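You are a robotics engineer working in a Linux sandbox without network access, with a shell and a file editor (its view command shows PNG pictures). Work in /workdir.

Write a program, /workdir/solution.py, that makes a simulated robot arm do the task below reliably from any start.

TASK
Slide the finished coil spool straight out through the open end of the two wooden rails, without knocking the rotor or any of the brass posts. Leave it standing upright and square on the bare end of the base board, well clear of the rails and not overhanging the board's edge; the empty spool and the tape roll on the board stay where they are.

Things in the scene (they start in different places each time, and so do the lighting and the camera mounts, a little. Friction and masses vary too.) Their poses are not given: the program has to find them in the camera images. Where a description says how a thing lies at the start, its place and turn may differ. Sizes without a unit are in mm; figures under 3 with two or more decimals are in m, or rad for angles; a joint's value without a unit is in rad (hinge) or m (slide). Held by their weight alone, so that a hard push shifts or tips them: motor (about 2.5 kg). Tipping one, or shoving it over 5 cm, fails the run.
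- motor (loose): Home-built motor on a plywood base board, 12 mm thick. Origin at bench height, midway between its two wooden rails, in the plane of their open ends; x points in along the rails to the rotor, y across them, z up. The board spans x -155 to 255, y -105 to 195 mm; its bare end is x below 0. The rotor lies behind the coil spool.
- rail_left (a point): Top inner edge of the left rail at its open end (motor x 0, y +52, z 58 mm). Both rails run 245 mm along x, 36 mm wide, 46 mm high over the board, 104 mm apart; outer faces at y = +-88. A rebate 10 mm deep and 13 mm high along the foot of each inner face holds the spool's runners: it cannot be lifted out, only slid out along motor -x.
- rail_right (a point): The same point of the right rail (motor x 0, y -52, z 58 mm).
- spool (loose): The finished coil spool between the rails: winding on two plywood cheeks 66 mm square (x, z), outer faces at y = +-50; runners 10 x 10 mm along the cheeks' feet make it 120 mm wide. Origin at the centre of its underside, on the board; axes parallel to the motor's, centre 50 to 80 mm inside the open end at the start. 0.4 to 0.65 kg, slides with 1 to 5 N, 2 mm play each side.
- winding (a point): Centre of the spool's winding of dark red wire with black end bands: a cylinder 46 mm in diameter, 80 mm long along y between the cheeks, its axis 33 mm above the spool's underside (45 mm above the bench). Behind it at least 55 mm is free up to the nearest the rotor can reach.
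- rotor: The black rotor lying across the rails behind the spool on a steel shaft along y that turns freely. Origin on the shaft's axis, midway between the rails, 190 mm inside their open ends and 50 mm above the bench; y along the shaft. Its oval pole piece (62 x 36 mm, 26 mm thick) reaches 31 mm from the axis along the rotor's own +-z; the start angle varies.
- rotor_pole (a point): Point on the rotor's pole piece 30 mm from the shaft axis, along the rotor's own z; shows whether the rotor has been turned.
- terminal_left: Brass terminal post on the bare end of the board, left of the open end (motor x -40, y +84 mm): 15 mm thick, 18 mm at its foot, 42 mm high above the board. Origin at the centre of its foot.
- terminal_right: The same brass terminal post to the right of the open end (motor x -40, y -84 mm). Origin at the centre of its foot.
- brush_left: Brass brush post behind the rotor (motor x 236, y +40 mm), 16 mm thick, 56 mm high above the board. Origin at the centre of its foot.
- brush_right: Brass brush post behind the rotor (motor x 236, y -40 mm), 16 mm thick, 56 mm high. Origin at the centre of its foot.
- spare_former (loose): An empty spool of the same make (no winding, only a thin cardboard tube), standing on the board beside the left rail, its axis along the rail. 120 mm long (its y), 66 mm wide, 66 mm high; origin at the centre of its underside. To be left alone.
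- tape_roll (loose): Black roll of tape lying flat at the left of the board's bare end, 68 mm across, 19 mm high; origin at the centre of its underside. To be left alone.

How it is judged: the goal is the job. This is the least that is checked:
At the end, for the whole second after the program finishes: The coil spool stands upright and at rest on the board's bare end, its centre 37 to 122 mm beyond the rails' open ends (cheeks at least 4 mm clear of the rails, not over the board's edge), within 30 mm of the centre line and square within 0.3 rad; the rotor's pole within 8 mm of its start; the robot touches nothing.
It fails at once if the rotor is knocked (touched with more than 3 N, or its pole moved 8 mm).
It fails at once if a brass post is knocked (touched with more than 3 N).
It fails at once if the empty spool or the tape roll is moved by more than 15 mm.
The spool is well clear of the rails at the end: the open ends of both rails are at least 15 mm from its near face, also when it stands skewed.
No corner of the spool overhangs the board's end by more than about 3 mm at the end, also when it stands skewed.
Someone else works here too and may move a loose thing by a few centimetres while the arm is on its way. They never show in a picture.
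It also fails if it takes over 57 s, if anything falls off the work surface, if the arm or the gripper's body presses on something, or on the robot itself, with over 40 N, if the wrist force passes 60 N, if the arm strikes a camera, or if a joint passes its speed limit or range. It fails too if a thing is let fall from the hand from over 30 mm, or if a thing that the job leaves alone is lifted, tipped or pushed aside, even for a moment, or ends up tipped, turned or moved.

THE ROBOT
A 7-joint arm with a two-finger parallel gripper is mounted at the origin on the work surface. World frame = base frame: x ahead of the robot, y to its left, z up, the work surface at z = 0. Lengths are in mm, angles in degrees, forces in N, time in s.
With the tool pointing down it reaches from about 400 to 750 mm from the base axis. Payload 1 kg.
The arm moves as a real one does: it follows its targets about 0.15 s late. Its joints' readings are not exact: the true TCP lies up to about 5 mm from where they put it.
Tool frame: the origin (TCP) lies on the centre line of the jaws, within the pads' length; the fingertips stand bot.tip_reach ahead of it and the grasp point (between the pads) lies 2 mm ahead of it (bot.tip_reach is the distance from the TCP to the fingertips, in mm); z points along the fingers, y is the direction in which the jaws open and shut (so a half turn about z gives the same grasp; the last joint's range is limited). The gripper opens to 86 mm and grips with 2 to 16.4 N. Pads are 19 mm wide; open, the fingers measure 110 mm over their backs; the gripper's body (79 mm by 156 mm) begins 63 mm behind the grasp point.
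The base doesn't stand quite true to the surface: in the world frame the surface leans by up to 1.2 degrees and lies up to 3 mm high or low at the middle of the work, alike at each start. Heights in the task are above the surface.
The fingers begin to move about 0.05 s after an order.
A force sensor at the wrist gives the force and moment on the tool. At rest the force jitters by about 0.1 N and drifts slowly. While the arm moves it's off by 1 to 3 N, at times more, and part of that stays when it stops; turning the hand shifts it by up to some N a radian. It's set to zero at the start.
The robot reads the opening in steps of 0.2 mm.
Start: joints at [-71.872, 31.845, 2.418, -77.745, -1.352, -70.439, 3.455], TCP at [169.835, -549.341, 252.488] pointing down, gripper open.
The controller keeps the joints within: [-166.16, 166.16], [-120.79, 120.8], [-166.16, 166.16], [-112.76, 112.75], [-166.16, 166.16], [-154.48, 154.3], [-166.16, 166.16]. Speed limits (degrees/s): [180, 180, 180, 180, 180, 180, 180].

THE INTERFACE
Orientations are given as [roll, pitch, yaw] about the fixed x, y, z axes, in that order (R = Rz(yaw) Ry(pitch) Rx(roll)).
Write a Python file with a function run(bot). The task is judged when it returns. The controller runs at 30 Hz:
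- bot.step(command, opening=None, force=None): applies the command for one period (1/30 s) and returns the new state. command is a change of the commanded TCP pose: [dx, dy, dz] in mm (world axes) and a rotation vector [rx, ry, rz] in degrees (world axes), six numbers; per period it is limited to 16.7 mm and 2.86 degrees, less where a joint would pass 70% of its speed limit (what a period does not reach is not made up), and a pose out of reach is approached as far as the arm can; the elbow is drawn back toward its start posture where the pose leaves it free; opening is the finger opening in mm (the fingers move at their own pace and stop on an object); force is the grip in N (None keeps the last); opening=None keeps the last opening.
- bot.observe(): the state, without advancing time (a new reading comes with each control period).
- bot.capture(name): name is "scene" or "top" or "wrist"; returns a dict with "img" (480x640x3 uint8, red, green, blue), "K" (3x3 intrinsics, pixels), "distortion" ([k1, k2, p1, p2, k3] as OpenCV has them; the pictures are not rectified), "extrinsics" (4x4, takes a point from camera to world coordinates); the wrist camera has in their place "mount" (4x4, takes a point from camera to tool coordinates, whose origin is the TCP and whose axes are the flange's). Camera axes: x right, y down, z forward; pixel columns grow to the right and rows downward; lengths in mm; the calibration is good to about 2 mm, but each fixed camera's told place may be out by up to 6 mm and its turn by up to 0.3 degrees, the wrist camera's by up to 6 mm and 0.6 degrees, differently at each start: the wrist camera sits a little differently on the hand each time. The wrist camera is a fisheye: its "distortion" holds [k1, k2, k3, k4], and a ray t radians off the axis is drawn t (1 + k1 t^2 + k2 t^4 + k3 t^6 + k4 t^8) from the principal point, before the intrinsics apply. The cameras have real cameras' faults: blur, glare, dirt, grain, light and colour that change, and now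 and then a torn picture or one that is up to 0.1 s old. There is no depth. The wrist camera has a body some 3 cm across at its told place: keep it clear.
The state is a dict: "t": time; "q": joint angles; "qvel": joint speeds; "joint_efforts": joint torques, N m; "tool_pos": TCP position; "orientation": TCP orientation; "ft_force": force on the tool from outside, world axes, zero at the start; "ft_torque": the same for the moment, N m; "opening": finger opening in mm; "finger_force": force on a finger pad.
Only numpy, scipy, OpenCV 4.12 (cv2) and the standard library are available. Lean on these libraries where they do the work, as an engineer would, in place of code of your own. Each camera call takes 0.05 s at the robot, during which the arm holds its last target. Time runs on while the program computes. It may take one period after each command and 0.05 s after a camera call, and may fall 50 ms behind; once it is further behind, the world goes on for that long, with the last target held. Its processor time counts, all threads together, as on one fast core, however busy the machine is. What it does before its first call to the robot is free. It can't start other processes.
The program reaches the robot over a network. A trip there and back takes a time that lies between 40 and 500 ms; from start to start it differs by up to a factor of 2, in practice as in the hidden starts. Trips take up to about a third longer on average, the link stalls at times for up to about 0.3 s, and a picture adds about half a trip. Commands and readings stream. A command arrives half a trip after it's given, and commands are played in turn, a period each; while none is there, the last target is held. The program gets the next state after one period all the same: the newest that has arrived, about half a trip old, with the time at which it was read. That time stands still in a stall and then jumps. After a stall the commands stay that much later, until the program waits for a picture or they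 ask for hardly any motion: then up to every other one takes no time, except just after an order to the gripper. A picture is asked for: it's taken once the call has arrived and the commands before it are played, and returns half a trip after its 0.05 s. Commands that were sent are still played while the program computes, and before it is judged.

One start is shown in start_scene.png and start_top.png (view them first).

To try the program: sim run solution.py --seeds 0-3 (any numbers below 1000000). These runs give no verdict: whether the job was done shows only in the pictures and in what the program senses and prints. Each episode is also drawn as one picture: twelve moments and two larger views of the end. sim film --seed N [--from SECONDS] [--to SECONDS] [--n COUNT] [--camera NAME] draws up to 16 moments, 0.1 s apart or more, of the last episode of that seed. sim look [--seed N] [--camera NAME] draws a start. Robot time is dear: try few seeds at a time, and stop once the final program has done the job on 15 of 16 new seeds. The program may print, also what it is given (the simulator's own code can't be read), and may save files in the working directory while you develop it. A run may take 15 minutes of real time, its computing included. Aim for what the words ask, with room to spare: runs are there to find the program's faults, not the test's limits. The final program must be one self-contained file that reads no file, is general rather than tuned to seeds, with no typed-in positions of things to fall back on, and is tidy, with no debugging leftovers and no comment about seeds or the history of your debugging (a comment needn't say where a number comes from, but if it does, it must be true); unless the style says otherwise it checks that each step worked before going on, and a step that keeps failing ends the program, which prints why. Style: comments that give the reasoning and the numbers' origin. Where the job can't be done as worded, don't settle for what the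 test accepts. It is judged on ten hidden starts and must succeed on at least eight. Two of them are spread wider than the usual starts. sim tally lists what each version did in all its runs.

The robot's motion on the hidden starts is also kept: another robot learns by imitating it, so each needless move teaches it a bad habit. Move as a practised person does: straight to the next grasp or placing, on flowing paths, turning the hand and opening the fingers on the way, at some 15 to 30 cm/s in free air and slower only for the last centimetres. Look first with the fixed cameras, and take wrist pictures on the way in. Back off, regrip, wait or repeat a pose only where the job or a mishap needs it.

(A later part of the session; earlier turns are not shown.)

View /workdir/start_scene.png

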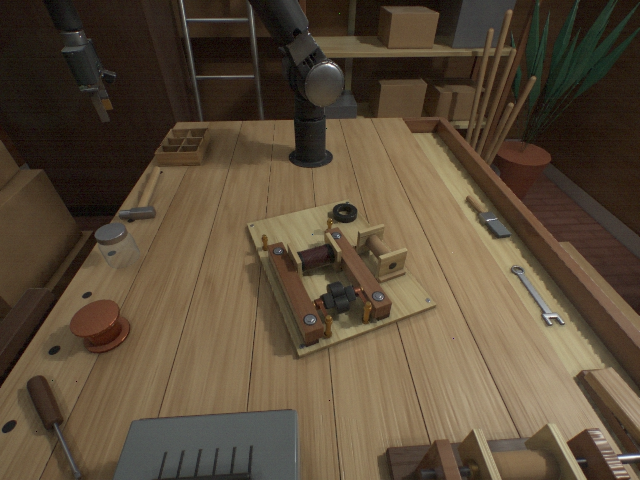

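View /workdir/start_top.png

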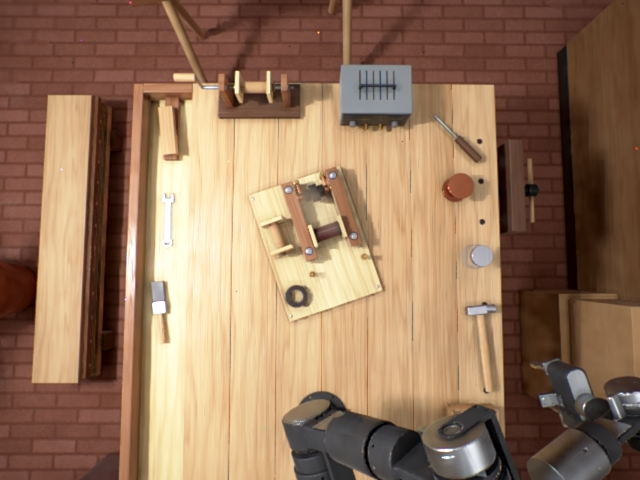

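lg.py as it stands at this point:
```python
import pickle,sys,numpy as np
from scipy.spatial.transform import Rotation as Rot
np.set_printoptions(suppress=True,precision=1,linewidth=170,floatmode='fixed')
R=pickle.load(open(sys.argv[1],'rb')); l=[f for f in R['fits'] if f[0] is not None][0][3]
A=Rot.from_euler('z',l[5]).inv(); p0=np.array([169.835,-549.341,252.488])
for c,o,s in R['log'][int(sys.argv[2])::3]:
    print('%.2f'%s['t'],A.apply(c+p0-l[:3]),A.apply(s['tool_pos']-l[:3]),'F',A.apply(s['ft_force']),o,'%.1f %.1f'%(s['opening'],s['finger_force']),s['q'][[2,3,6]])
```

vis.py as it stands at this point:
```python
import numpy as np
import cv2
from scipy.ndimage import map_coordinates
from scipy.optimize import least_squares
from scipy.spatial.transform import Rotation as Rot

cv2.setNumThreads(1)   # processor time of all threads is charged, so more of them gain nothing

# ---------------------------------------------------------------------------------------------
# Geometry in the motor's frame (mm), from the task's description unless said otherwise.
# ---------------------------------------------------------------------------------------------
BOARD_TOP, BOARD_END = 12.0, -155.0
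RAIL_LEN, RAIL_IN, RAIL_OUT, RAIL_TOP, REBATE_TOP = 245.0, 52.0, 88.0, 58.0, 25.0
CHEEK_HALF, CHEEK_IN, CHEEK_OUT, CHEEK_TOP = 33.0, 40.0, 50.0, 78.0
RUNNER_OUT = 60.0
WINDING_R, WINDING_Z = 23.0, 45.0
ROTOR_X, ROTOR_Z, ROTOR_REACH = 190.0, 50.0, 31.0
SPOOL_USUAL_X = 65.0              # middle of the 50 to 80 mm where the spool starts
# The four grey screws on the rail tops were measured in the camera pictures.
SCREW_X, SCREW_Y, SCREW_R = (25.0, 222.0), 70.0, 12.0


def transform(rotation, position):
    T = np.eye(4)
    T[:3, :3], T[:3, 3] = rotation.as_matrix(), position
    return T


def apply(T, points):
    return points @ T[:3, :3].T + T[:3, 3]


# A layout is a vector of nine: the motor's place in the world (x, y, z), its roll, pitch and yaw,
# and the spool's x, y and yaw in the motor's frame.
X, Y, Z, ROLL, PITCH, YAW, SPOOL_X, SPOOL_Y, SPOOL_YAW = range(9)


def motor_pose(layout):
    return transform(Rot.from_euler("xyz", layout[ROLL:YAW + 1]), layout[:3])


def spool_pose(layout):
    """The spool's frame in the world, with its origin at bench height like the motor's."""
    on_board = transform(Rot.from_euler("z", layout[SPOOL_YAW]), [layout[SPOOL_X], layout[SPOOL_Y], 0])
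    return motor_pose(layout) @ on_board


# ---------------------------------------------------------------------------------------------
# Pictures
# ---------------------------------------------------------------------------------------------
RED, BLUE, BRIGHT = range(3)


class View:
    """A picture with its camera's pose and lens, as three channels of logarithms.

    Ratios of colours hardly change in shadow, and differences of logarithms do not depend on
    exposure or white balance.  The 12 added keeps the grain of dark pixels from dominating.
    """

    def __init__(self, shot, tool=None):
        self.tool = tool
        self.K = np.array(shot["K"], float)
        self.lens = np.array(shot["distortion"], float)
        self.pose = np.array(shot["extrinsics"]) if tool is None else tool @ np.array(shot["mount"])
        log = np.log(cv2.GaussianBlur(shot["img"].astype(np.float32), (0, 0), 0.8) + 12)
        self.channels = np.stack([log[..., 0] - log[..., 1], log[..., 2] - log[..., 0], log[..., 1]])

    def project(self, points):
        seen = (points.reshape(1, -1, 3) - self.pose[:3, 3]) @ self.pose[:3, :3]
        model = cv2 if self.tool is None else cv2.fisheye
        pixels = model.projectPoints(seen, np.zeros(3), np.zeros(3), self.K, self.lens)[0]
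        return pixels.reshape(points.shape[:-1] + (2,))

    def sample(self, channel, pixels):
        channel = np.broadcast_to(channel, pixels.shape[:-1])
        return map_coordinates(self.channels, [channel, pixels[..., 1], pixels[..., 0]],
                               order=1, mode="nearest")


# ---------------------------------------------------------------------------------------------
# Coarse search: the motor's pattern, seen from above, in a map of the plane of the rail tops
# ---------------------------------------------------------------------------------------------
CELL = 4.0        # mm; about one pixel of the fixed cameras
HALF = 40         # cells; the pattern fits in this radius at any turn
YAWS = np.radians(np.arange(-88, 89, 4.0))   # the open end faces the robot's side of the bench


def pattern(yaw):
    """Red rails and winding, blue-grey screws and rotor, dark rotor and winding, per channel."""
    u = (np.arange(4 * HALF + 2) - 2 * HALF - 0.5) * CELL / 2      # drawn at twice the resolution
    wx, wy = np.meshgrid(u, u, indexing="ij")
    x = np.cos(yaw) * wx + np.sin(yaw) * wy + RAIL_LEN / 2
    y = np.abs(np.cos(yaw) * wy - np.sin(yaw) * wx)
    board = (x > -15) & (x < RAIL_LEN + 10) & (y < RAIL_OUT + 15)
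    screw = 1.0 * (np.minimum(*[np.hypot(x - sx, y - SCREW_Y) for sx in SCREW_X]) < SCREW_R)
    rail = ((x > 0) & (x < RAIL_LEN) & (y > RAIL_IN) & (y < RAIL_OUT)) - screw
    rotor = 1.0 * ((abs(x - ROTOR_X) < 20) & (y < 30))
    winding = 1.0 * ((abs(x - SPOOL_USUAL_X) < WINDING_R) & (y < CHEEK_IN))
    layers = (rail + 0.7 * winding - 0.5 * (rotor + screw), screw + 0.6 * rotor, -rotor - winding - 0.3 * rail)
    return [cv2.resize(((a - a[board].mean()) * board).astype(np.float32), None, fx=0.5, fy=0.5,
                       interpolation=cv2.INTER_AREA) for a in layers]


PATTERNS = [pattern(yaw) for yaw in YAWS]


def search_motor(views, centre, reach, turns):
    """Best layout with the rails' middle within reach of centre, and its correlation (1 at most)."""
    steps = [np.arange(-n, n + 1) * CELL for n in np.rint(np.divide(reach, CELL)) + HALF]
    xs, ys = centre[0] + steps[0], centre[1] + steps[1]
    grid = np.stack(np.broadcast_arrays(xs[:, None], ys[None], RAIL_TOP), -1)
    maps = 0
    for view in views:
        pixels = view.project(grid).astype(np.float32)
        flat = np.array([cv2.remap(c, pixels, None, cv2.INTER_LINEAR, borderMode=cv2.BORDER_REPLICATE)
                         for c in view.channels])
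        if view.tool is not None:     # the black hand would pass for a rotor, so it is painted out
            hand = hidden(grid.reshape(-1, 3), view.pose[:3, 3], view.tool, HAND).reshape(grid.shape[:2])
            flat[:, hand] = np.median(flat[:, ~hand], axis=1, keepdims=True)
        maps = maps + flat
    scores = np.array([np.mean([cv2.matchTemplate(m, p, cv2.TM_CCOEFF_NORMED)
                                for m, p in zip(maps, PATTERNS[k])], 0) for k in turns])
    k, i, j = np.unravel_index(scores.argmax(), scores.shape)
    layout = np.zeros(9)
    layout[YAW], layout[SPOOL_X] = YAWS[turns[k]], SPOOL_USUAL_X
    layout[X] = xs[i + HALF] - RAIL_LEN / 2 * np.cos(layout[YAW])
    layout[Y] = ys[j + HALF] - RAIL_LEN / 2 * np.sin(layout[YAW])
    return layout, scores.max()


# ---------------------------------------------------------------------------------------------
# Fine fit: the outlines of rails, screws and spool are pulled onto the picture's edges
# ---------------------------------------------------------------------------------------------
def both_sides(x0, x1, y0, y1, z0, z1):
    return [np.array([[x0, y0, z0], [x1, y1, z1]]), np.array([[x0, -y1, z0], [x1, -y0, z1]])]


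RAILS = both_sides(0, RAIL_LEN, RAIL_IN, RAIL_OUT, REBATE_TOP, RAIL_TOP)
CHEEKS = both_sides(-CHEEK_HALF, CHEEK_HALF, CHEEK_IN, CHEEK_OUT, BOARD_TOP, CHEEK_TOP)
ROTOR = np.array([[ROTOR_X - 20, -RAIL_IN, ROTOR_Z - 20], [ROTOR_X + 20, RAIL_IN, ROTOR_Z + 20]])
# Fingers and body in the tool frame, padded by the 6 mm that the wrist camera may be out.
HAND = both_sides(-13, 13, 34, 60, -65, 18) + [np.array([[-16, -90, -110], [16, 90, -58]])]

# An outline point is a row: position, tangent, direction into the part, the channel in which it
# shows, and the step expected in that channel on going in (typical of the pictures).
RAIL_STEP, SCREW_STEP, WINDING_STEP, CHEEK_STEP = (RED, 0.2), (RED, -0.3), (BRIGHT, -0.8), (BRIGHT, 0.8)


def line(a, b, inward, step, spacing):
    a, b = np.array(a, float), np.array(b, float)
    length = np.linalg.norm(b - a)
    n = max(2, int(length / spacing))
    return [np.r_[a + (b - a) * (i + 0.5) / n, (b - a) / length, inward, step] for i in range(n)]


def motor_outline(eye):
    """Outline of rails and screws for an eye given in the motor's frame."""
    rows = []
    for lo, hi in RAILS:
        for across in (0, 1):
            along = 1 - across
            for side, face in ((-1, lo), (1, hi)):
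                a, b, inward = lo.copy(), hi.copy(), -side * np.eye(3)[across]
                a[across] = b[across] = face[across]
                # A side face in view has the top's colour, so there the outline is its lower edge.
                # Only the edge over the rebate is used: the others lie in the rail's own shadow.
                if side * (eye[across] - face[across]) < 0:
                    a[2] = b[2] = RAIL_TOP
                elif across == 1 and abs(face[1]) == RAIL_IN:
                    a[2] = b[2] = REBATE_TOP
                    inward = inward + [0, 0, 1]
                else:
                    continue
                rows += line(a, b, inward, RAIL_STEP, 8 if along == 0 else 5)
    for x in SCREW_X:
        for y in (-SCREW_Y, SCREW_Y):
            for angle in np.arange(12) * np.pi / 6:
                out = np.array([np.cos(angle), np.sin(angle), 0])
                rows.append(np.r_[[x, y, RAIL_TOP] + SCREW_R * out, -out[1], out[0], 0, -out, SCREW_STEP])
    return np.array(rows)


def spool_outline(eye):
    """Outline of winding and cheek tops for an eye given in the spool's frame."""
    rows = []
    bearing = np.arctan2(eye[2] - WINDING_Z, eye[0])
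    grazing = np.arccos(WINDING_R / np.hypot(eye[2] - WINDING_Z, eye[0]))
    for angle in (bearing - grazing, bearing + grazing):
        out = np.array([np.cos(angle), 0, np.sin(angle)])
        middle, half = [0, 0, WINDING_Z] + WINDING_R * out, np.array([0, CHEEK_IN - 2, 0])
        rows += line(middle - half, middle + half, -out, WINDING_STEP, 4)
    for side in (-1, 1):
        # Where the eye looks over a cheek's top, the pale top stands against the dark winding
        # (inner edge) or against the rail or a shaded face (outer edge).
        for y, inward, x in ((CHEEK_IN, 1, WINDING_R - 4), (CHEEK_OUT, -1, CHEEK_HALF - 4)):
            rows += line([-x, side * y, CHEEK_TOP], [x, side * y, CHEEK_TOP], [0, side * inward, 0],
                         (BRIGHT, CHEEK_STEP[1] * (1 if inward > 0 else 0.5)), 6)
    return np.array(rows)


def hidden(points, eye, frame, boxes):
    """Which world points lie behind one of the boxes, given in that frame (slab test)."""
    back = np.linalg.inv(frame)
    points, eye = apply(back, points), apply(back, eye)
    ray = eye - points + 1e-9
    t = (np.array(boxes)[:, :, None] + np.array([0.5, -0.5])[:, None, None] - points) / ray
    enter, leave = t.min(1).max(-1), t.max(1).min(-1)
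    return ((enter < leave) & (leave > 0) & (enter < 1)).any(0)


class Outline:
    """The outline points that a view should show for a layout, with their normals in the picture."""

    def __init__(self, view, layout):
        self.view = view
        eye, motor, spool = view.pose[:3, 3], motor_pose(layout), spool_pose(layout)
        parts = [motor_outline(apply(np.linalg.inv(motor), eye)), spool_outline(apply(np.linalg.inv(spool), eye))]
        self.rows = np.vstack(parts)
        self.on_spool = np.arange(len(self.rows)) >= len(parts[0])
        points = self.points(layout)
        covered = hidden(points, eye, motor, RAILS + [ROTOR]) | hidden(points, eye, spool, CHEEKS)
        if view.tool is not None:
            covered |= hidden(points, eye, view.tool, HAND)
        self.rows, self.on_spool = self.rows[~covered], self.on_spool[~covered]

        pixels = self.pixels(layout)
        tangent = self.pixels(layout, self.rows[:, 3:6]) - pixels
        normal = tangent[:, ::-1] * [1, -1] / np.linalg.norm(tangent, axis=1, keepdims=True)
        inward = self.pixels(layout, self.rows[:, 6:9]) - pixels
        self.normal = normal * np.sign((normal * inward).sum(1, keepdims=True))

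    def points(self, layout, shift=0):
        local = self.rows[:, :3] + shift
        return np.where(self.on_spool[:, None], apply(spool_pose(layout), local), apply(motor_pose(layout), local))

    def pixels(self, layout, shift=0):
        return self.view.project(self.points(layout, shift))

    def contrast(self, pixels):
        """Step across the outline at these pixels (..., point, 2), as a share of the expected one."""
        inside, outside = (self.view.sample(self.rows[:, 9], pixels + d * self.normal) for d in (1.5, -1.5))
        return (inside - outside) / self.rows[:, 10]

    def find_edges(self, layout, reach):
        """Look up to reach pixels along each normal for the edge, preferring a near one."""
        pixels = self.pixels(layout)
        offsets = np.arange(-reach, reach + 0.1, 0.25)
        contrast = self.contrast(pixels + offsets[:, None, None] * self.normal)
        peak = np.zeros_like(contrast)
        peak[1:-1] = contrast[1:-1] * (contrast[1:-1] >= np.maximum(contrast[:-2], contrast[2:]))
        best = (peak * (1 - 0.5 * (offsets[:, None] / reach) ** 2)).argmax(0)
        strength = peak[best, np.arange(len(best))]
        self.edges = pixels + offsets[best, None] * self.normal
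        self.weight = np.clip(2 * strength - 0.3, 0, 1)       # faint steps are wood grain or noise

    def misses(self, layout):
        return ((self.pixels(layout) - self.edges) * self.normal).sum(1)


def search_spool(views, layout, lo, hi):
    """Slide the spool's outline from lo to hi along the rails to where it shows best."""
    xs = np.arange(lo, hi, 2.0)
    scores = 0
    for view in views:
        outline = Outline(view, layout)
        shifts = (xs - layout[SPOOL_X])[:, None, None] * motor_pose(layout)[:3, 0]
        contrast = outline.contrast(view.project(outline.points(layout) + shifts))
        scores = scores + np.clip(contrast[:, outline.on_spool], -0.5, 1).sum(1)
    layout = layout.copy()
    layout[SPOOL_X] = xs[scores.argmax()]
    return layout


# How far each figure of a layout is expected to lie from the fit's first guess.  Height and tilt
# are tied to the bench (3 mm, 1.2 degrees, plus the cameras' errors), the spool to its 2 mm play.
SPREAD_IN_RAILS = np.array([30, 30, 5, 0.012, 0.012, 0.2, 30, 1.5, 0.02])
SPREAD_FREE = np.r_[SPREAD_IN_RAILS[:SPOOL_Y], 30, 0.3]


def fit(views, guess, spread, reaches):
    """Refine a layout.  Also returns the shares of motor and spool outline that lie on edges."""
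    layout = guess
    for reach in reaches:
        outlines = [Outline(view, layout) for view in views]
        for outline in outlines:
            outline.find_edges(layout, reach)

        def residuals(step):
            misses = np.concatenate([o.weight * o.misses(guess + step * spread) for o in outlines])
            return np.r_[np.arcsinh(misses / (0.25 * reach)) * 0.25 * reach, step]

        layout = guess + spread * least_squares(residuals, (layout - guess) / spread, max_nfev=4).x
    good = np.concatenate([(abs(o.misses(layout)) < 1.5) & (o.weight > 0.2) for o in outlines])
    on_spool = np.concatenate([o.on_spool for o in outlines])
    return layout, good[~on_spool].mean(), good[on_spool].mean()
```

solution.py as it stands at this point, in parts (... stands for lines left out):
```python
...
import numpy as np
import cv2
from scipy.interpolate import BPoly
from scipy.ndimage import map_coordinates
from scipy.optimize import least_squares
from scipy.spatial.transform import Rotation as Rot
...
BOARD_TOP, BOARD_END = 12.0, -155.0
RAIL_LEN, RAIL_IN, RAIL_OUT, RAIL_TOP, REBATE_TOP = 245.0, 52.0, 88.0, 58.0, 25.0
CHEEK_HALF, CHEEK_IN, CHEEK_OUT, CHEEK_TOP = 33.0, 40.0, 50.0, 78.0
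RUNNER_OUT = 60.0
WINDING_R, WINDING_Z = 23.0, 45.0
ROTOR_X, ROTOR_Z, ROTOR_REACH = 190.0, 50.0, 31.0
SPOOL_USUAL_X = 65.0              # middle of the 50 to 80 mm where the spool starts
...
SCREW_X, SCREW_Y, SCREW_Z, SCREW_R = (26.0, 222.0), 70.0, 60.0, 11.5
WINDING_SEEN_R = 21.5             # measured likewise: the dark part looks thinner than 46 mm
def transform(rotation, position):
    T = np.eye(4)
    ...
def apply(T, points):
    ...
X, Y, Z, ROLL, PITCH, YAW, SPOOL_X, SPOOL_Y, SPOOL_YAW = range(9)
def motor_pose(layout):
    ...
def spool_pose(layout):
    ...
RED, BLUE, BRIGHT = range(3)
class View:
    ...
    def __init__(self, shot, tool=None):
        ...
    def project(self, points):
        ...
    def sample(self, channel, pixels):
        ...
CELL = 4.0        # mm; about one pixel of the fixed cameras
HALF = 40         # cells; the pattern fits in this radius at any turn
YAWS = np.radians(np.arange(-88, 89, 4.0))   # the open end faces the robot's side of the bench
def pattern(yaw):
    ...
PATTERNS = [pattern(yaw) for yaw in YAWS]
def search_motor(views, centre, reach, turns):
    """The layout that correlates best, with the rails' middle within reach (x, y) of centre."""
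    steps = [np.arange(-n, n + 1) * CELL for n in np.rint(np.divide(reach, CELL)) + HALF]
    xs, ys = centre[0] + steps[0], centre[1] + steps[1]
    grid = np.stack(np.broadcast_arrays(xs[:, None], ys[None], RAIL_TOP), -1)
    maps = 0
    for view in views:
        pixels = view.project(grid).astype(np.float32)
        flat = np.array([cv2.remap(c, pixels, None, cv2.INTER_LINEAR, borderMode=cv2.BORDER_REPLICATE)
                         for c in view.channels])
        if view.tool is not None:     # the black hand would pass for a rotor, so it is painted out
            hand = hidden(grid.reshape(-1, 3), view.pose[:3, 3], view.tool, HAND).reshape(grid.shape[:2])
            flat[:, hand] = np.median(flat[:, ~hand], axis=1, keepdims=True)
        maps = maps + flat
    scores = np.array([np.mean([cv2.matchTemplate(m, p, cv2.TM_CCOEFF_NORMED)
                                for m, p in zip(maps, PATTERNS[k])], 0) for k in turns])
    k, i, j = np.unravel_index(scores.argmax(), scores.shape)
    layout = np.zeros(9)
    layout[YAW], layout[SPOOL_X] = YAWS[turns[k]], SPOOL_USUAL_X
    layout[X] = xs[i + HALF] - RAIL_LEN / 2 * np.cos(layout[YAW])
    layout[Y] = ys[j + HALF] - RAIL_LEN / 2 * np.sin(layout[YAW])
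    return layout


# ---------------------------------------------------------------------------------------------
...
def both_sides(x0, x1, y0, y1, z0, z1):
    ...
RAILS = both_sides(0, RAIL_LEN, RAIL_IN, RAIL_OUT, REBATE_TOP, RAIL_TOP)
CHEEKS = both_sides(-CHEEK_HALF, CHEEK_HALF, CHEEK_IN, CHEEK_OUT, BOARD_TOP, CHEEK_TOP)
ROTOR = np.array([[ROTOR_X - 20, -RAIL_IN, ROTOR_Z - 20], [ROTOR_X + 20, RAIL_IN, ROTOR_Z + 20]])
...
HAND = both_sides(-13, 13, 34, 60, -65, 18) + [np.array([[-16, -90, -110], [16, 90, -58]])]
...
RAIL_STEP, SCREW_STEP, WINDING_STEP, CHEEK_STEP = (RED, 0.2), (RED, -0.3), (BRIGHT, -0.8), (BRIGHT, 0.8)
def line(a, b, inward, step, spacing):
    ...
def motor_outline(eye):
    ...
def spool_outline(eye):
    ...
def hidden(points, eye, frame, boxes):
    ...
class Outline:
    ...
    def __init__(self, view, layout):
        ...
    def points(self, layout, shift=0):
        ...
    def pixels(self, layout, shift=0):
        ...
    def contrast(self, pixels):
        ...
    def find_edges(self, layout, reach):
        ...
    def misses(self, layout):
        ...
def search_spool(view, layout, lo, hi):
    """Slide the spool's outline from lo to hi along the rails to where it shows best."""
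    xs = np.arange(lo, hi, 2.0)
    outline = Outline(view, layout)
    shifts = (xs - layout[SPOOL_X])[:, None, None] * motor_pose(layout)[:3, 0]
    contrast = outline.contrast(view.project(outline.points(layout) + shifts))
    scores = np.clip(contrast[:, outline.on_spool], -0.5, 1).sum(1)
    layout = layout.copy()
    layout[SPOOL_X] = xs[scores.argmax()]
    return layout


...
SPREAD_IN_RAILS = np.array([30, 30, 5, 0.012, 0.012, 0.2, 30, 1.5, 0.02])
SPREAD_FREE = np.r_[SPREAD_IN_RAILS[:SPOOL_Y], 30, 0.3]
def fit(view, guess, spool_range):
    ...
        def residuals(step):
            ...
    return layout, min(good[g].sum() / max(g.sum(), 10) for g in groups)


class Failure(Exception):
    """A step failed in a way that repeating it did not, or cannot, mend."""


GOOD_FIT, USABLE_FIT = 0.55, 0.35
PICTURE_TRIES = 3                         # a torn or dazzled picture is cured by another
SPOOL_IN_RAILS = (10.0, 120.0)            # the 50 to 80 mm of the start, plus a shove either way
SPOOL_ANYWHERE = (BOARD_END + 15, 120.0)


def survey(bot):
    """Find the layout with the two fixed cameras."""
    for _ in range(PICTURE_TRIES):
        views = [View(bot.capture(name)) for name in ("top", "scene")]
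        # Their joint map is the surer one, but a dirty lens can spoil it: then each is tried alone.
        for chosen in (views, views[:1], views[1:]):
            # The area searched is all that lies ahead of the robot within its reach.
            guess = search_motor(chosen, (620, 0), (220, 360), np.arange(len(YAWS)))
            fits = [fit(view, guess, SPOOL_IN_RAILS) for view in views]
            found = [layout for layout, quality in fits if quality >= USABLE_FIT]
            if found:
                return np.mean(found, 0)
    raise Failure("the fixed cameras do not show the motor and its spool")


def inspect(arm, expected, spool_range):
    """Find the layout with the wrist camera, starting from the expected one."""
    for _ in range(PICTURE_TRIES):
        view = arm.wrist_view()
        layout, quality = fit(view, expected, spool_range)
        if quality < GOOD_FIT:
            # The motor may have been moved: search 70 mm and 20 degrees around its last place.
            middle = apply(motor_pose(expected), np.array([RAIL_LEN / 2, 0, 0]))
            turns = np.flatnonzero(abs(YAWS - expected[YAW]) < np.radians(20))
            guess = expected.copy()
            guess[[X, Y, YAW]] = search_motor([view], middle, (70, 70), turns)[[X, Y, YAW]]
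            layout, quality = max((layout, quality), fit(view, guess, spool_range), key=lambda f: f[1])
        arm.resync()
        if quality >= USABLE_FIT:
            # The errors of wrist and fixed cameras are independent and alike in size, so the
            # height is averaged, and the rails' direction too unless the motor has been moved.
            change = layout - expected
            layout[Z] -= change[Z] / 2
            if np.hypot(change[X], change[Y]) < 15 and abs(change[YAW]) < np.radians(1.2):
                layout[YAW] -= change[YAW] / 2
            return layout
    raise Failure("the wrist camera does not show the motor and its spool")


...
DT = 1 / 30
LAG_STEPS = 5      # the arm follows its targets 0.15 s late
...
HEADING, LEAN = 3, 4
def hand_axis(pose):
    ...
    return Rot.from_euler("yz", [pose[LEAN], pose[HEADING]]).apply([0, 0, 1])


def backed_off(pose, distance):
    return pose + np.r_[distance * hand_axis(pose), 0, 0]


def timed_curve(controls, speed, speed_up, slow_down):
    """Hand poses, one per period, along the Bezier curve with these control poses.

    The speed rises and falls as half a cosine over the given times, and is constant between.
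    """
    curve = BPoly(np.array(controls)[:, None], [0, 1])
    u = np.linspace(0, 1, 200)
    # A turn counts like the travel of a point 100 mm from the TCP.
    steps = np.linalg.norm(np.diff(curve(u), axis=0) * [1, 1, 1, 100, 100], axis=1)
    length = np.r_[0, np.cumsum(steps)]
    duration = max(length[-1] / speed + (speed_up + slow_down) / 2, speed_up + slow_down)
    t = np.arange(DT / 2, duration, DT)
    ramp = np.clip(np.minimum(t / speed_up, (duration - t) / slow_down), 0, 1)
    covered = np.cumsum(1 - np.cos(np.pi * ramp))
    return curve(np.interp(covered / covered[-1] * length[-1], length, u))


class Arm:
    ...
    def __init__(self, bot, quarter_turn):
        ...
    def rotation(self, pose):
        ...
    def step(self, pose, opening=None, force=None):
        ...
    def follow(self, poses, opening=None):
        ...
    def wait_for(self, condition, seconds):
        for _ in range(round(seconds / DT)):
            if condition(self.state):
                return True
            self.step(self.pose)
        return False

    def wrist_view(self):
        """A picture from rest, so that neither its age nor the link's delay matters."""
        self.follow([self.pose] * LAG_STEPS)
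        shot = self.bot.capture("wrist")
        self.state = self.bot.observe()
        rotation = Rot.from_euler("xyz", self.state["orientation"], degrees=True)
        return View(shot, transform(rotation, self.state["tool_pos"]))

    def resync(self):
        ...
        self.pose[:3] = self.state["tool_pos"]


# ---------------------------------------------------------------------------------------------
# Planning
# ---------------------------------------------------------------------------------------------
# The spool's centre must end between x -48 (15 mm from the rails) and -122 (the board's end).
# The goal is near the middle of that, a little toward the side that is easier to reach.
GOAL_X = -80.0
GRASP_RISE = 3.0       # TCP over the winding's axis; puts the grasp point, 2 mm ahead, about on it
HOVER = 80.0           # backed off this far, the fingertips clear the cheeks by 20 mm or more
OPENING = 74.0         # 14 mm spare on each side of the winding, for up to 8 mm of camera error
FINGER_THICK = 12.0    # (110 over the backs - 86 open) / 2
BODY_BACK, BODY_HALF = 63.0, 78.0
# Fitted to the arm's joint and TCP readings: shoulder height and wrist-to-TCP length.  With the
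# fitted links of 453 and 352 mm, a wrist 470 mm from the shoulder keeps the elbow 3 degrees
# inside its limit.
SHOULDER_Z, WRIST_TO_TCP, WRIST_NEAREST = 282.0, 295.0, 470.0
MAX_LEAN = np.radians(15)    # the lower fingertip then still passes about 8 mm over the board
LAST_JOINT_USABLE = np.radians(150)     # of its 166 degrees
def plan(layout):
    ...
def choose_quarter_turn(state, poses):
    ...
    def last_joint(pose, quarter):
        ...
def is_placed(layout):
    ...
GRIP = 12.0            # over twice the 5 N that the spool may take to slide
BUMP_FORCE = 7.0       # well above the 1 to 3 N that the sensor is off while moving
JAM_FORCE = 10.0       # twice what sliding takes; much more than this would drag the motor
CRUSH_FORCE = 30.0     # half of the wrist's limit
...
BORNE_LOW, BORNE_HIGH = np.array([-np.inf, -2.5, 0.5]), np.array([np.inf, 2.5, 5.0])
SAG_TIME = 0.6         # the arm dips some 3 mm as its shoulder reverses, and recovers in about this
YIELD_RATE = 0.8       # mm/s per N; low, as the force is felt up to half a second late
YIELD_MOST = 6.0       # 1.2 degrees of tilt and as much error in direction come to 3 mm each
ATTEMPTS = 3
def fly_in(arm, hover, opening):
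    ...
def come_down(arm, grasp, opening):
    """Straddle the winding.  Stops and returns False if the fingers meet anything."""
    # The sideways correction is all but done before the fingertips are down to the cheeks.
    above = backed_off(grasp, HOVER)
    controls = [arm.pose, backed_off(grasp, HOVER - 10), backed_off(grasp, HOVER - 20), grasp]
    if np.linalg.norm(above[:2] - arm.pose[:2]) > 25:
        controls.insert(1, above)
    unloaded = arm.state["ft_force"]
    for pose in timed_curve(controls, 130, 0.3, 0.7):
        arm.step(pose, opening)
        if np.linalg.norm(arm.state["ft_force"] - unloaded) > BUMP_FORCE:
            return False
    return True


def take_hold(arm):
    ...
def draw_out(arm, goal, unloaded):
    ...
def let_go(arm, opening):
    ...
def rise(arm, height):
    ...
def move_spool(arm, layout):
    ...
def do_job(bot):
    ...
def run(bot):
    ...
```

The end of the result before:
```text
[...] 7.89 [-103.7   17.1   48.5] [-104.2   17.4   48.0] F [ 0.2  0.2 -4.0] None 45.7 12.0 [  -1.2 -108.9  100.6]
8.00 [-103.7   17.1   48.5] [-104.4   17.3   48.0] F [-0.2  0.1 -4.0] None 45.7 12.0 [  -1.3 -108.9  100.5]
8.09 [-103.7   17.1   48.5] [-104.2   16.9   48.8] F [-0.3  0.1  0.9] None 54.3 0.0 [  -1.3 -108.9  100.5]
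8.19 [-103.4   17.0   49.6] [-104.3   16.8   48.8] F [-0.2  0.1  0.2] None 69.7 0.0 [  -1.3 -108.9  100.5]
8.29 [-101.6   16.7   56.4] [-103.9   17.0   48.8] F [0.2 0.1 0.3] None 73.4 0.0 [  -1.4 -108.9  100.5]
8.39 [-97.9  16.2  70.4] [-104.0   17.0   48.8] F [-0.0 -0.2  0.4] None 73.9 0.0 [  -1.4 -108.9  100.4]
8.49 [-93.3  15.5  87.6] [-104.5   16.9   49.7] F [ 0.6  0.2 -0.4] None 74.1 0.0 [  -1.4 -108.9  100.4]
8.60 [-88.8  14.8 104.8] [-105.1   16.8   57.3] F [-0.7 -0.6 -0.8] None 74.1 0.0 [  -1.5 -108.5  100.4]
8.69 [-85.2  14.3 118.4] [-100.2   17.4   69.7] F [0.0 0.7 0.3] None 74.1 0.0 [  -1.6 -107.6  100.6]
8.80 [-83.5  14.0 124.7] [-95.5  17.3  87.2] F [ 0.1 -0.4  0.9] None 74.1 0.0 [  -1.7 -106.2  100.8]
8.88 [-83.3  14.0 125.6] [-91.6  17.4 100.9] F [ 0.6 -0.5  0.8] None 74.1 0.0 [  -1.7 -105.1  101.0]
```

```bash
cd /workdir; python - <<'E'
s=open('solution.py').read()
def rep(a,b):
    global s
    assert s.count(a)==1,a
    s=s.replace(a,b)
rep('''# The goal is near the middle of that, a little toward the side that is easier to reach.
GOAL_X = -80.0''','''# The goal is the middle of that.
GOAL_X = -85.0''')
rep("OPENING = 74.0         # 14 mm spare on each side of the winding, for up to 8 mm of camera error","OPENING = 80.0         # 17 mm spare on each side of the winding, for up to 10 mm of camera error")
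rep('''        if np.linalg.norm(arm.state["ft_force"] - unloaded) > BUMP_FORCE:
            return False''','''        if np.linalg.norm(arm.state["ft_force"] - unloaded) > BUMP_FORCE:
            # The commands run well ahead of the hand: call them back at once to where it was felt.
            arm.follow(np.linspace(arm.pose, np.r_[arm.state["tool_pos"], arm.pose[HEADING:]], 5)[1:])
            return False''')
rep("Stops and returns False if","Recoils and returns False if")
rep('''    """Find the layout with the wrist camera, starting from the expected one."""
    for _ in range(PICTURE_TRIES):
        view = arm.wrist_view()''','''    """Find the layout from above the spool, starting from the expected one."""
    # Should the wrist camera stay blind, the fixed ones see past the hand well enough.
    for camera in ("wrist", "wrist", "scene", "top"):
        view = arm.view(camera)''')
rep('raise Failure("the wrist camera does not show the motor and its spool")','raise Failure("no camera shows the motor and its spool from here")')
rep("def wrist_view(self):","def view(self, camera):")
rep('''        shot = self.bot.capture("wrist")
''','''        shot = self.bot.capture(camera)
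        if camera != "wrist":
            return View(shot)
''')
rep("GOOD_FIT, USABLE_FIT = 0.55, 0.35","GOOD_FIT, USABLE_FIT = 0.55, 0.35         # right fits mostly score over 0.6, wrong ones up to 0.2")
open('solution.py','w').write(s)
E
cat > t2.py <<'E'
from solution import *
import pickle,glob
np.set_printoptions(suppress=True,precision=1,linewidth=160,floatmode='fixed')
rng=np.random.default_rng(0)
def deg(shot,k):
    im=shot['img'].astype('f4')
    if k=='bright': im*=1.9
    if k=='dark': im=im*.4+rng.normal(0,4,im.shape)
    if k=='noise': im+=rng.normal(0,14,im.shape)
    if k=='blur': im=cv2.GaussianBlur(im,(0,0),1.5)
    if k=='haze':
        y,x=np.mgrid[:480,:640]; a=.7*np.exp(-((x-330)**2+(y-240)**2)/2/50**2)[...,None]; im=im*(1-a)+a*[170,150,130]
    return dict(shot,img=np.clip(im,0,255).astype('u1'))
class B:
    def __init__(s,d): s.d=d
    def capture(s,n): return s.d[n]
class A:
    def __init__(s,vs): s.vs=vs; s.n=0
    def view(s,c):
        s.n+=1
        if c not in s.vs: raise Failure()
        return s.vs[c]
    def resync(s): pass
for f in sorted(glob.glob('data/w_*')):
    d=pickle.load(open(f,'rb')); l0=survey(B(d)); w,T=d['w'][1]; lw=fit(View(w,T),l0,SPOOL_IN_RAILS)[0]
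    l,q=fit(View(d['scene2']),l0,SPOOL_IN_RAILS); print('scene past hand',(l-l0)[[0,1,5,6]]*[1,1,57,1],round(q,2))
    for k in ('bright','dark','noise','blur','haze'):
        try: e=(survey(B({n:deg(d[n],k) for n in ('top','scene')}))-l0)[[0,1,5,6]]*[1,1,57,1]
        except Failure: e='FAIL'
        l,q=fit(View(deg(w,k),T),l0,SPOOL_IN_RAILS); print('  %-6s'%k,e,(l-lw)[[0,1,5,6]]*[1,1,57,1],round(q,2))
E
OMP_NUM_THREADS=1 python t2.py
cat solution.py wrap.txt > dev.py; cat dev.py - > dev2.py <<'E'
_plan=plan; N=[0]
def plan(l):
    g,h,o=_plan(l); N[0]+=1; u=np.array([np.cos(l[YAW]),np.sin(l[YAW])])
    if N[0]==2:
        if l[Y]>0: h[:2]+=70*u; print('fake: short pull')
        else: g[:2]-=34*u; print('fake: miss')
    return g,h,o
E
mv data/r_* old/; sim run dev2.py --seeds 0-1; sim tally | tail -3
```

```text
scene past hand [-3.2  0.8 -0.1 -2.4] 0.68
  bright [-1.7 -0.5 -0.3 -0.2] [ 0.3 -0.2  0.1 -0.1] 0.67
  dark   [ 0.6  0.4 -0.2 -0.0] [ 0.2  0.1 -0.1  0.0] 0.76
  noise  [-0.1 -0.1  0.1 -0.1] [ 0.3  0.0 -0.0 -0.3] 0.8
  blur   [0.1 0.3 0.1 0.2] [ 0.4  0.4 -0.1 -0.2] 0.71
  haze   [-0.1 -0.2  0.2  0.4] [-0.1  0.1  0.0 -0.5] 0.52
scene past hand [-0.2  2.1  0.1 -2.2] 0.62
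  bright [-2.3 -2.1 -0.1 16.7] [-0.0 -0.1 -0.0  0.2] 0.64
  dark   [0.3 0.1 0.3 0.2] [-0.3  0.5  0.0  0.5] 0.68
  noise  [-1.4  0.2 -0.2 15.3] [-0.1 -0.3  0.1  0.2] 0.73
  blur   [ 1.1  1.7  0.2 -0.4] [ 0.2  0.2 -0.0 -0.4] 0.68
  haze   [ 0.5  2.4  0.0 -1.4] [-0.1  0.1 -0.0 -0.1] 0.62
scene past hand [ 0.8 -0.8 -0.0 -2.9] 0.63
  bright [-0.6 -0.4 -0.2 -0.3] [-0.0 -0.8 -0.1  0.2] 0.41
  dark   [ 0.6  0.6 -0.3  0.8] [-0.2  0.3 -0.0  0.4] 0.71
  noise  [ 0.9  1.3 -0.3  0.8] [-0.2 -0.1  0.1  0.4] 0.71
  blur   [ 0.3  0.3 -0.0  0.4] [-0.0  0.0  0.0 -2.0] 0.48
  haze   [ 1.2 -0.3 -0.1 -2.0] [-0.0  0.2  0.0  0.0] 0.61
scene past hand [-0.3 -1.1  0.3 -3.8] 0.77
  bright [ 1.6 -0.7 -0.1 -1.8] [-0.0  0.0  0.0  0.1] 0.79
  dark   [0.3 0.7 0.0 0.6] [ 0.1  0.1  0.1 -0.0] 0.64
  noise  [-0.4 -0.0  0.4  0.8] [0.1 0.2 0.0 0.2] 0.68
  blur   [ 1.1 -0.4  0.1 -0.0] [ 0.2 -0.1 -0.0 -0.2] 0.58
  haze   FAIL [-0.0  0.1 -0.0  0.3] 0.68
scene past hand [ 1.0 -0.5 -0.1 -2.5] 0.78
  bright FAIL [ 0.1 -0.6  0.0  0.0] 0.46
  dark   [ 0.3  0.0 -0.1 -0.8] [ 0.1  0.7 -0.2  0.3] 0.68
  noise  [-0.3 -0.6 -0.1 -0.1] [-0.1 -0.4  0.1  0.2] 0.69
  blur   [0.5 0.4 0.1 0.2] [ 0.4  0.3 -0.0 -0.4] 0.62
  haze   [ 1.8 -0.4 -0.1 -2.2] [ 0.1  0.2 -0.0 -0.2] 0.55
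scene past hand [ 0.3  2.0 -0.1 -2.3] 0.66
  bright [-1.0 -0.9  0.2  0.7] [-0.1 -0.2  0.0  0.4] 0.55
  dark   [-0.4 -0.4  0.1 -0.3] [ 0.3  0.3 -0.1 -0.0] 0.76
  noise  [-0.3 -0.2 -0.1 -0.1] [ 0.5 -0.5  0.0 -0.2] 0.7
  blur   [0.4 0.8 0.0 0.4] [ 0.3 -0.2 -0.0 -1.9] 0.55
  haze   FAIL [ 0.3  0.2 -0.1 -0.3] 0.62
seed 0: stopped at 5.20 s: the force at the wrist passed 60 N (5.2 s, 0.29 s of it while the program computed)
  peaks (forces smoothed over 0.04 s; joint_speed as a share of its limit): {'wrist_N': 60.06, 'joint_speed': 0.3}
  printed:
    fake: miss
    F [ 505.8 -107.2    0.4   -0.4    0.0  -27.6   75.2    0.7   -0.2] 0.76
    F [ 505.2 -108.5    4.4   -0.6    0.1  -27.8   71.6   -0.5    0.0] 0.77
    W [ 510.7 -105.0    3.1   -0.0   -0.4  -27.7   72.6    0.5    0.2] 0.76
    data/r_1799217116651.pkl
seed 1: ran (14.67 s, 0.43 s of it while the program computed)
  peaks (forces smoothed over 0.04 s; joint_speed as a share of its limit): {'wrist_N': 11.94, 'joint_speed': 0.19}
  printed:
    fake: short pull
    Not yet in place: the spool did not end where it was put.
    Done: the spool stands 72 mm beyond the rails' ends, -0 mm off the centre line, turned +0.00 rad.
    F [514.7 126.6  -2.1   0.1   0.4  25.7  58.8  -1.0   0.0] 0.9
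    F [521.5 119.2  -2.8   0.1   0.3  25.6  57.4   0.4  -0.0] 0.93
    W [524.3 123.1   0.2   0.4   0.3  25.6  57.9   0.6  -0.2] 0.86
    W [524.9 123.2   2.5   0.5   0.7  25.7  -3.2  -0.8   0.2] 0.83
    W [525.9 123.6   1.9   0.5   0.6  25.7 -72.1  -0.2   0.2] 0.79
    data/r_1799217124273.pkl
seed 0 drawn, picture: /workdir/pics/film_21_0.png
seed 1 drawn, picture: /workdir/pics/film_21_1.png
2 run
version 6, dev2.py: 4 runs, on seeds 10-13; peak wrist force 14 N, highest fall 0 mm, largest shift of a thing to be left alone 0 mm
version 7, dev2.py: 2 runs, on seeds 0-1; peak wrist force 60 N, highest fall 0 mm, largest shift of a thing to be left alone 0 mm
The program as it stands hasn't run.
```

```bash
cd /workdir; sed -i 's/::3\]/::int(sys.argv[3]) if len(sys.argv)>3 else 3]/' lg.py; python lg.py data/r_1799217116651.pkl 95 1 | tail -28; python - <<'E'
import pickle,glob,numpy as np
for f in sorted(glob.glob('old/r_*')+glob.glob('data/r_*')):
    R=pickle.load(open(f,'rb')); print([round(s[2]['t'],2) for s in R['shots']])
E
```

```text
4.30 [ 57.9  -3.6 125.0] [ 80.6  -6.2 129.5] F [ 5.6 -0.2 -0.1] 80.0 79.9 0.0 [  1.9 -74.4 105.0]
4.33 [ 54.1  -2.9 123.1] [ 80.0  -6.4 128.6] F [ 5.3 -0.4 -0.2] 80.0 79.9 0.0 [  1.9 -74.5 105.1]
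4.38 [ 50.6  -2.3 120.5] [ 78.3  -6.9 126.8] F [ 4.9 -0.1 -0.0] 80.0 79.9 0.0 [  1.9 -74.9 105.1]
4.40 [ 47.9  -1.9 117.2] [ 77.0  -7.2 125.4] F [ 5.1 -0.3 -0.6] 80.0 79.9 0.0 [  1.9 -75.2 105.1]
4.44 [ 45.9  -1.6 113.4] [ 73.8  -7.9 123.5] F [ 5.8 -0.8 -1.4] 80.0 79.9 0.0 [  1.9 -75.9 105.2]
4.48 [ 44.5  -1.4 109.2] [ 70.1  -8.0 122.9] F [ 4.5 -0.8 -1.1] 80.0 79.9 0.0 [  1.9 -76.8 105.2]
4.52 [ 43.6  -1.3 105.0] [ 67.8  -7.2 122.9] F [ 5.4 -0.8 -0.7] 80.0 79.9 0.0 [  1.8 -77.5 105.3]
4.53 [ 42.8  -1.3 100.8] [ 66.6  -6.6 122.8] F [ 5.7 -0.1 -0.6] 80.0 79.9 0.0 [  1.8 -77.8 105.3]
4.58 [42.2 -1.2 96.5] [ 61.6  -4.2 121.9] F [ 5.5 -0.1 -0.2] 80.0 79.9 0.0 [  1.6 -79.0 105.4]
4.61 [41.7 -1.2 92.2] [ 58.9  -3.3 120.9] F [4.7 0.1 0.0] 80.0 79.9 0.0 [  1.5 -79.7 105.5]
4.64 [41.2 -1.2 87.9] [ 55.4  -2.4 119.1] F [ 5.4  0.1 -0.3] 80.0 79.9 0.0 [  1.4 -80.5 105.5]
4.68 [40.7 -1.2 83.6] [ 51.7  -1.8 116.1] F [ 4.9 -1.4  0.4] 80.0 79.9 0.0 [  1.3 -81.5 105.6]
4.71 [40.3 -1.2 79.4] [ 49.9  -1.5 114.0] F [ 4.8 -0.8  0.4] 80.0 79.9 0.0 [  1.2 -82.0 105.6]
4.75 [39.9 -1.2 75.4] [ 47.4  -1.3 109.8] F [ 5.1 -1.2 -0.1] 80.0 79.9 0.0 [  1.2 -82.7 105.7]
4.78 [39.5 -1.2 71.6] [ 46.1  -1.1 107.3] F [ 4.8 -1.0 -0.9] 80.0 79.9 0.0 [  1.1 -83.1 105.7]
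4.82 [39.2 -1.2 67.9] [ 44.4  -0.9 104.1] F [ 4.5 -0.5 -1.0] 80.0 79.9 0.0 [  1.1 -83.7 105.7]
4.84 [38.8 -1.2 64.6] [ 44.2  -0.8 102.5] F [ 4.4 -0.6  0.2] 80.0 79.9 0.0 [  1.0 -84.0 105.7]
4.87 [38.5 -1.2 61.4] [ 44.5  -0.6 100.4] F [ 5.4 -0.7  0.6] 80.0 79.9 0.0 [  1.0 -84.2 105.7]
4.91 [38.3 -1.2 58.6] [44.3 -0.3 95.8] F [ 6.2 -0.1  0.2] 80.0 79.9 0.0 [  1.0 -84.6 105.7]
4.95 [38.0 -1.2 56.1] [43.0 -0.4 90.2] F [ 5.3 -0.0 -0.4] 80.0 79.9 0.0 [  1.0 -85.0 105.7]
4.98 [37.8 -1.2 54.0] [42.1 -0.5 85.7] F [ 5.6 -0.2 -0.1] 80.0 79.9 0.0 [  1.0 -85.3 105.7]
5.01 [37.6 -1.2 52.1] [42.1 -0.7 84.7] F [-0.1 -0.1 16.7] 80.0 79.9 6.0 [  0.9 -85.2 105.6]
5.03 [38.5 -1.5 59.9] [42.2 -0.6 84.5] F [-1.9  0.9 26.1] None 79.9 11.1 [  0.9 -85.3 105.7]
5.08 [39.3 -1.8 67.7] [42.3 -0.5 84.2] F [-7.3 -0.1 43.8] None 79.9 18.4 [  0.8 -85.3 105.8]
5.11 [40.2 -2.1 75.5] [43.9 -0.6 83.7] F [-7.9 -0.7 48.3] None 76.7 20.8 [  0.7 -85.4 105.8]
[0.21, 0.54, 3.92]
[0.12, 0.31, 4.45, 8.81, 13.28]
[0.17, 0.44, 4.03, 9.06]
[0.17, 0.37, 4.25, 9.34]
[0.2, 0.45, 4.49, 9.74]
[0.14, 0.34, 3.99, 9.35]
[0.18, 0.44, 3.89, 9.34]
[0.15, 0.37, 4.21, 9.57]
[0.18, 0.44, 3.92, 9.55]
```

```bash
cd /workdir; python - <<'E'
s=open('solution.py').read()
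def rep(a,b):
    global s
    assert s.count(a)==1,a
    s=s.replace(a,b)
rep('''def timed_curve(controls, speed, speed_up, slow_down):''','''def timed_curve(controls, speed, speed_up, slow_down, careful=None):''')
rep('''and is constant between.
''','''and is constant between.
    With careful = (distance, speed), it eases to that lower speed for that last distance.
''')
rep('''    length = np.r_[0, np.cumsum(steps)]
''','''    if careful:
        to_go = np.cumsum(steps[::-1])[::-1]
        steps *= speed / np.interp(to_go, [careful[0], careful[0] + 25], [careful[1], speed])
    length = np.r_[0, np.cumsum(steps)]
''')
rep('''    for pose in timed_curve(controls, 130, 0.3, 0.7):''','''    # A fingertip could meet the spool in the last 45 mm.  The arm gives by about 1 mm per 3 N and
    # a touch is answered some 0.3 s late, so 60 mm/s there keeps a bump under the wrist's limit.
    for pose in timed_curve(controls, 150, 0.25, 0.3, careful=(45, 60)):''')
a=s.index('        # Their joint map is the surer'); b=s.index('    raise Failure("the fixed cameras')
s=s[:a]+'''        # The area searched is all that lies ahead of the robot within its reach.
        guess, match = search_motor(views, (620, 0), (220, 360), np.arange(len(YAWS)))
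        fits = [fit(view, guess, SPOOL_IN_RAILS) for view in views]
        found = [layout for layout, quality in fits if quality >= USABLE_FIT]
        if found:
            return np.mean(found, 0)
        if match >= CLEAR_MATCH:      # faint edges but a clear pattern: near enough to fly in on
            return guess
'''+s[b:]
rep("PICTURE_TRIES = 3 ","CLEAR_MATCH = 0.32                        # the motor correlates at about 0.5, other things at 0.25\nPICTURE_TRIES = 3 ")
rep('''    """The layout that correlates best, with the rails' middle within reach (x, y) of centre."""''','''    """Best layout with the rails' middle within reach (x, y) of centre, and its correlation."""''')
rep("    return layout\n\n\n# ----------------------------------------------------------------------------------------------"[:-1]+"\n# Fine","    return layout, scores.max()\n\n\n# "+"-"*93+"\n# Fine")
rep('''            guess = expected.copy()
            guess[[X, Y, YAW]] = search_motor([view], middle, (70, 70), turns)[[X, Y, YAW]]''','''            moved, _ = search_motor([view], middle, (70, 70), turns)
            guess = expected.copy()
            guess[[X, Y, YAW]] = moved[[X, Y, YAW]]''')
open('solution.py','w').write(s)
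E
cat >> t2.py <<'E'
    print('match',[round(float(search_motor([View(deg(d[n],k)) for n in ('top','scene')],(620,0),(220,360),np.arange(len(YAWS)))[1]),2) for k in ('','bright','dark','noise','blur','haze')])
E
OMP_NUM_THREADS=1 python t2.py | grep -E "match|FAIL|haze|bright"
cat solution.py wrap.txt > dev.py; (cat dev.py; tail -7 dev2.py) > d3.py; mv d3.py dev2.py; tail -8 dev2.py; mv data/r_* old/; sim run dev2.py --seeds 1 | head -0; true
```

```bash
cd /workdir; sim run dev2.py --seeds 0; sim tally | tail -3
```

```text
  bright [-1.7 -0.5 -0.3 -0.2] [ 0.3 -0.2  0.1 -0.1] 0.67
  haze   [-0.1 -0.2  0.2  0.4] [-0.1  0.1  0.0 -0.5] 0.52
match [0.52, 0.34, 0.51, 0.48, 0.51, 0.38]
  bright [-2.3 -2.1 -0.1 16.7] [-0.0 -0.1 -0.0  0.2] 0.64
  haze   [ 0.5  2.4  0.0 -1.4] [-0.1  0.1 -0.0 -0.1] 0.62
match [0.44, 0.23, 0.44, 0.4, 0.43, 0.29]
  bright [-0.6 -0.4 -0.2 -0.3] [-0.0 -0.8 -0.1  0.2] 0.41
  haze   [ 1.2 -0.3 -0.1 -2.0] [-0.0  0.2  0.0  0.0] 0.61
match [0.54, 0.29, 0.53, 0.5, 0.53, 0.4]
  bright [ 1.6 -0.7 -0.1 -1.8] [-0.0  0.0  0.0  0.1] 0.79
  haze   [-2.6  0.9  0.3 15.9] [-0.0  0.1 -0.0  0.3] 0.68
match [0.52, 0.29, 0.5, 0.47, 0.52, 0.4]
  bright FAIL [ 0.1 -0.6  0.0  0.0] 0.46
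  haze   [ 1.8 -0.4 -0.1 -2.2] [ 0.1  0.2 -0.0 -0.2] 0.55
match [0.44, 0.25, 0.43, 0.4, 0.44, 0.3]
  bright [-1.0 -0.9  0.2  0.7] [-0.1 -0.2  0.0  0.4] 0.55
  haze   FAIL [ 0.3  0.2 -0.1 -0.3] 0.62
match [0.55, 0.4, 0.51, 0.48, 0.54, 0.29]
        n='data/r_%d.pkl'%(time.time()*1000); print(n); pickle.dump(REC,open(n,'wb'))
_plan=plan; N=[0]
def plan(l):
    g,h,o=_plan(l); N[0]+=1; u=np.array([np.cos(l[YAW]),np.sin(l[YAW])])
    if N[0]==2:
        if l[Y]>0: h[:2]+=70*u; print('fake: short pull')
        else: g[:2]-=34*u; print('fake: miss')
    return g,h,o
```

```text
seed 0: ran (13.51 s, 0.29 s of it while the program computed)
  peaks (forces smoothed over 0.04 s; joint_speed as a share of its limit): {'wrist_N': 46.28, 'joint_speed': 0.3}
  printed:
    fake: miss
    Not yet in place: the fingers met something on the way down.
    Done: the spool stands 79 mm beyond the rails' ends, +3 mm off the centre line, turned +0.00 rad.
    F [ 505.8 -107.2    0.4   -0.4    0.0  -27.6   75.2    0.7   -0.2] 0.76
    F [ 505.2 -108.5    4.4   -0.6    0.1  -27.8   71.6   -0.5    0.0] 0.77
    W [ 510.7 -105.0    3.1   -0.0   -0.4  -27.7   72.6    0.5    0.2] 0.76
    W [ 510.4 -105.8    5.8    0.2   -0.1  -27.7   73.0    0.8   -0.3] 0.83
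    W [ 511.6 -105.8    6.3    0.4   -0.5  -27.8  -79.1    2.7    0.2] 0.89
    data/r_1799217226428.pkl
seed 0 drawn, picture: /workdir/pics/film_23_0.png
1 run
version 7, dev2.py: 2 runs, on seeds 0-1; peak wrist force 60 N, highest fall 0 mm, largest shift of a thing to be left alone 0 mm
version 8, dev2.py: 2 runs, on seeds 0-1; peak wrist force 46 N, highest fall 0 mm, largest shift of a thing to be left alone 0 mm
The program as it stands hasn't run.
```

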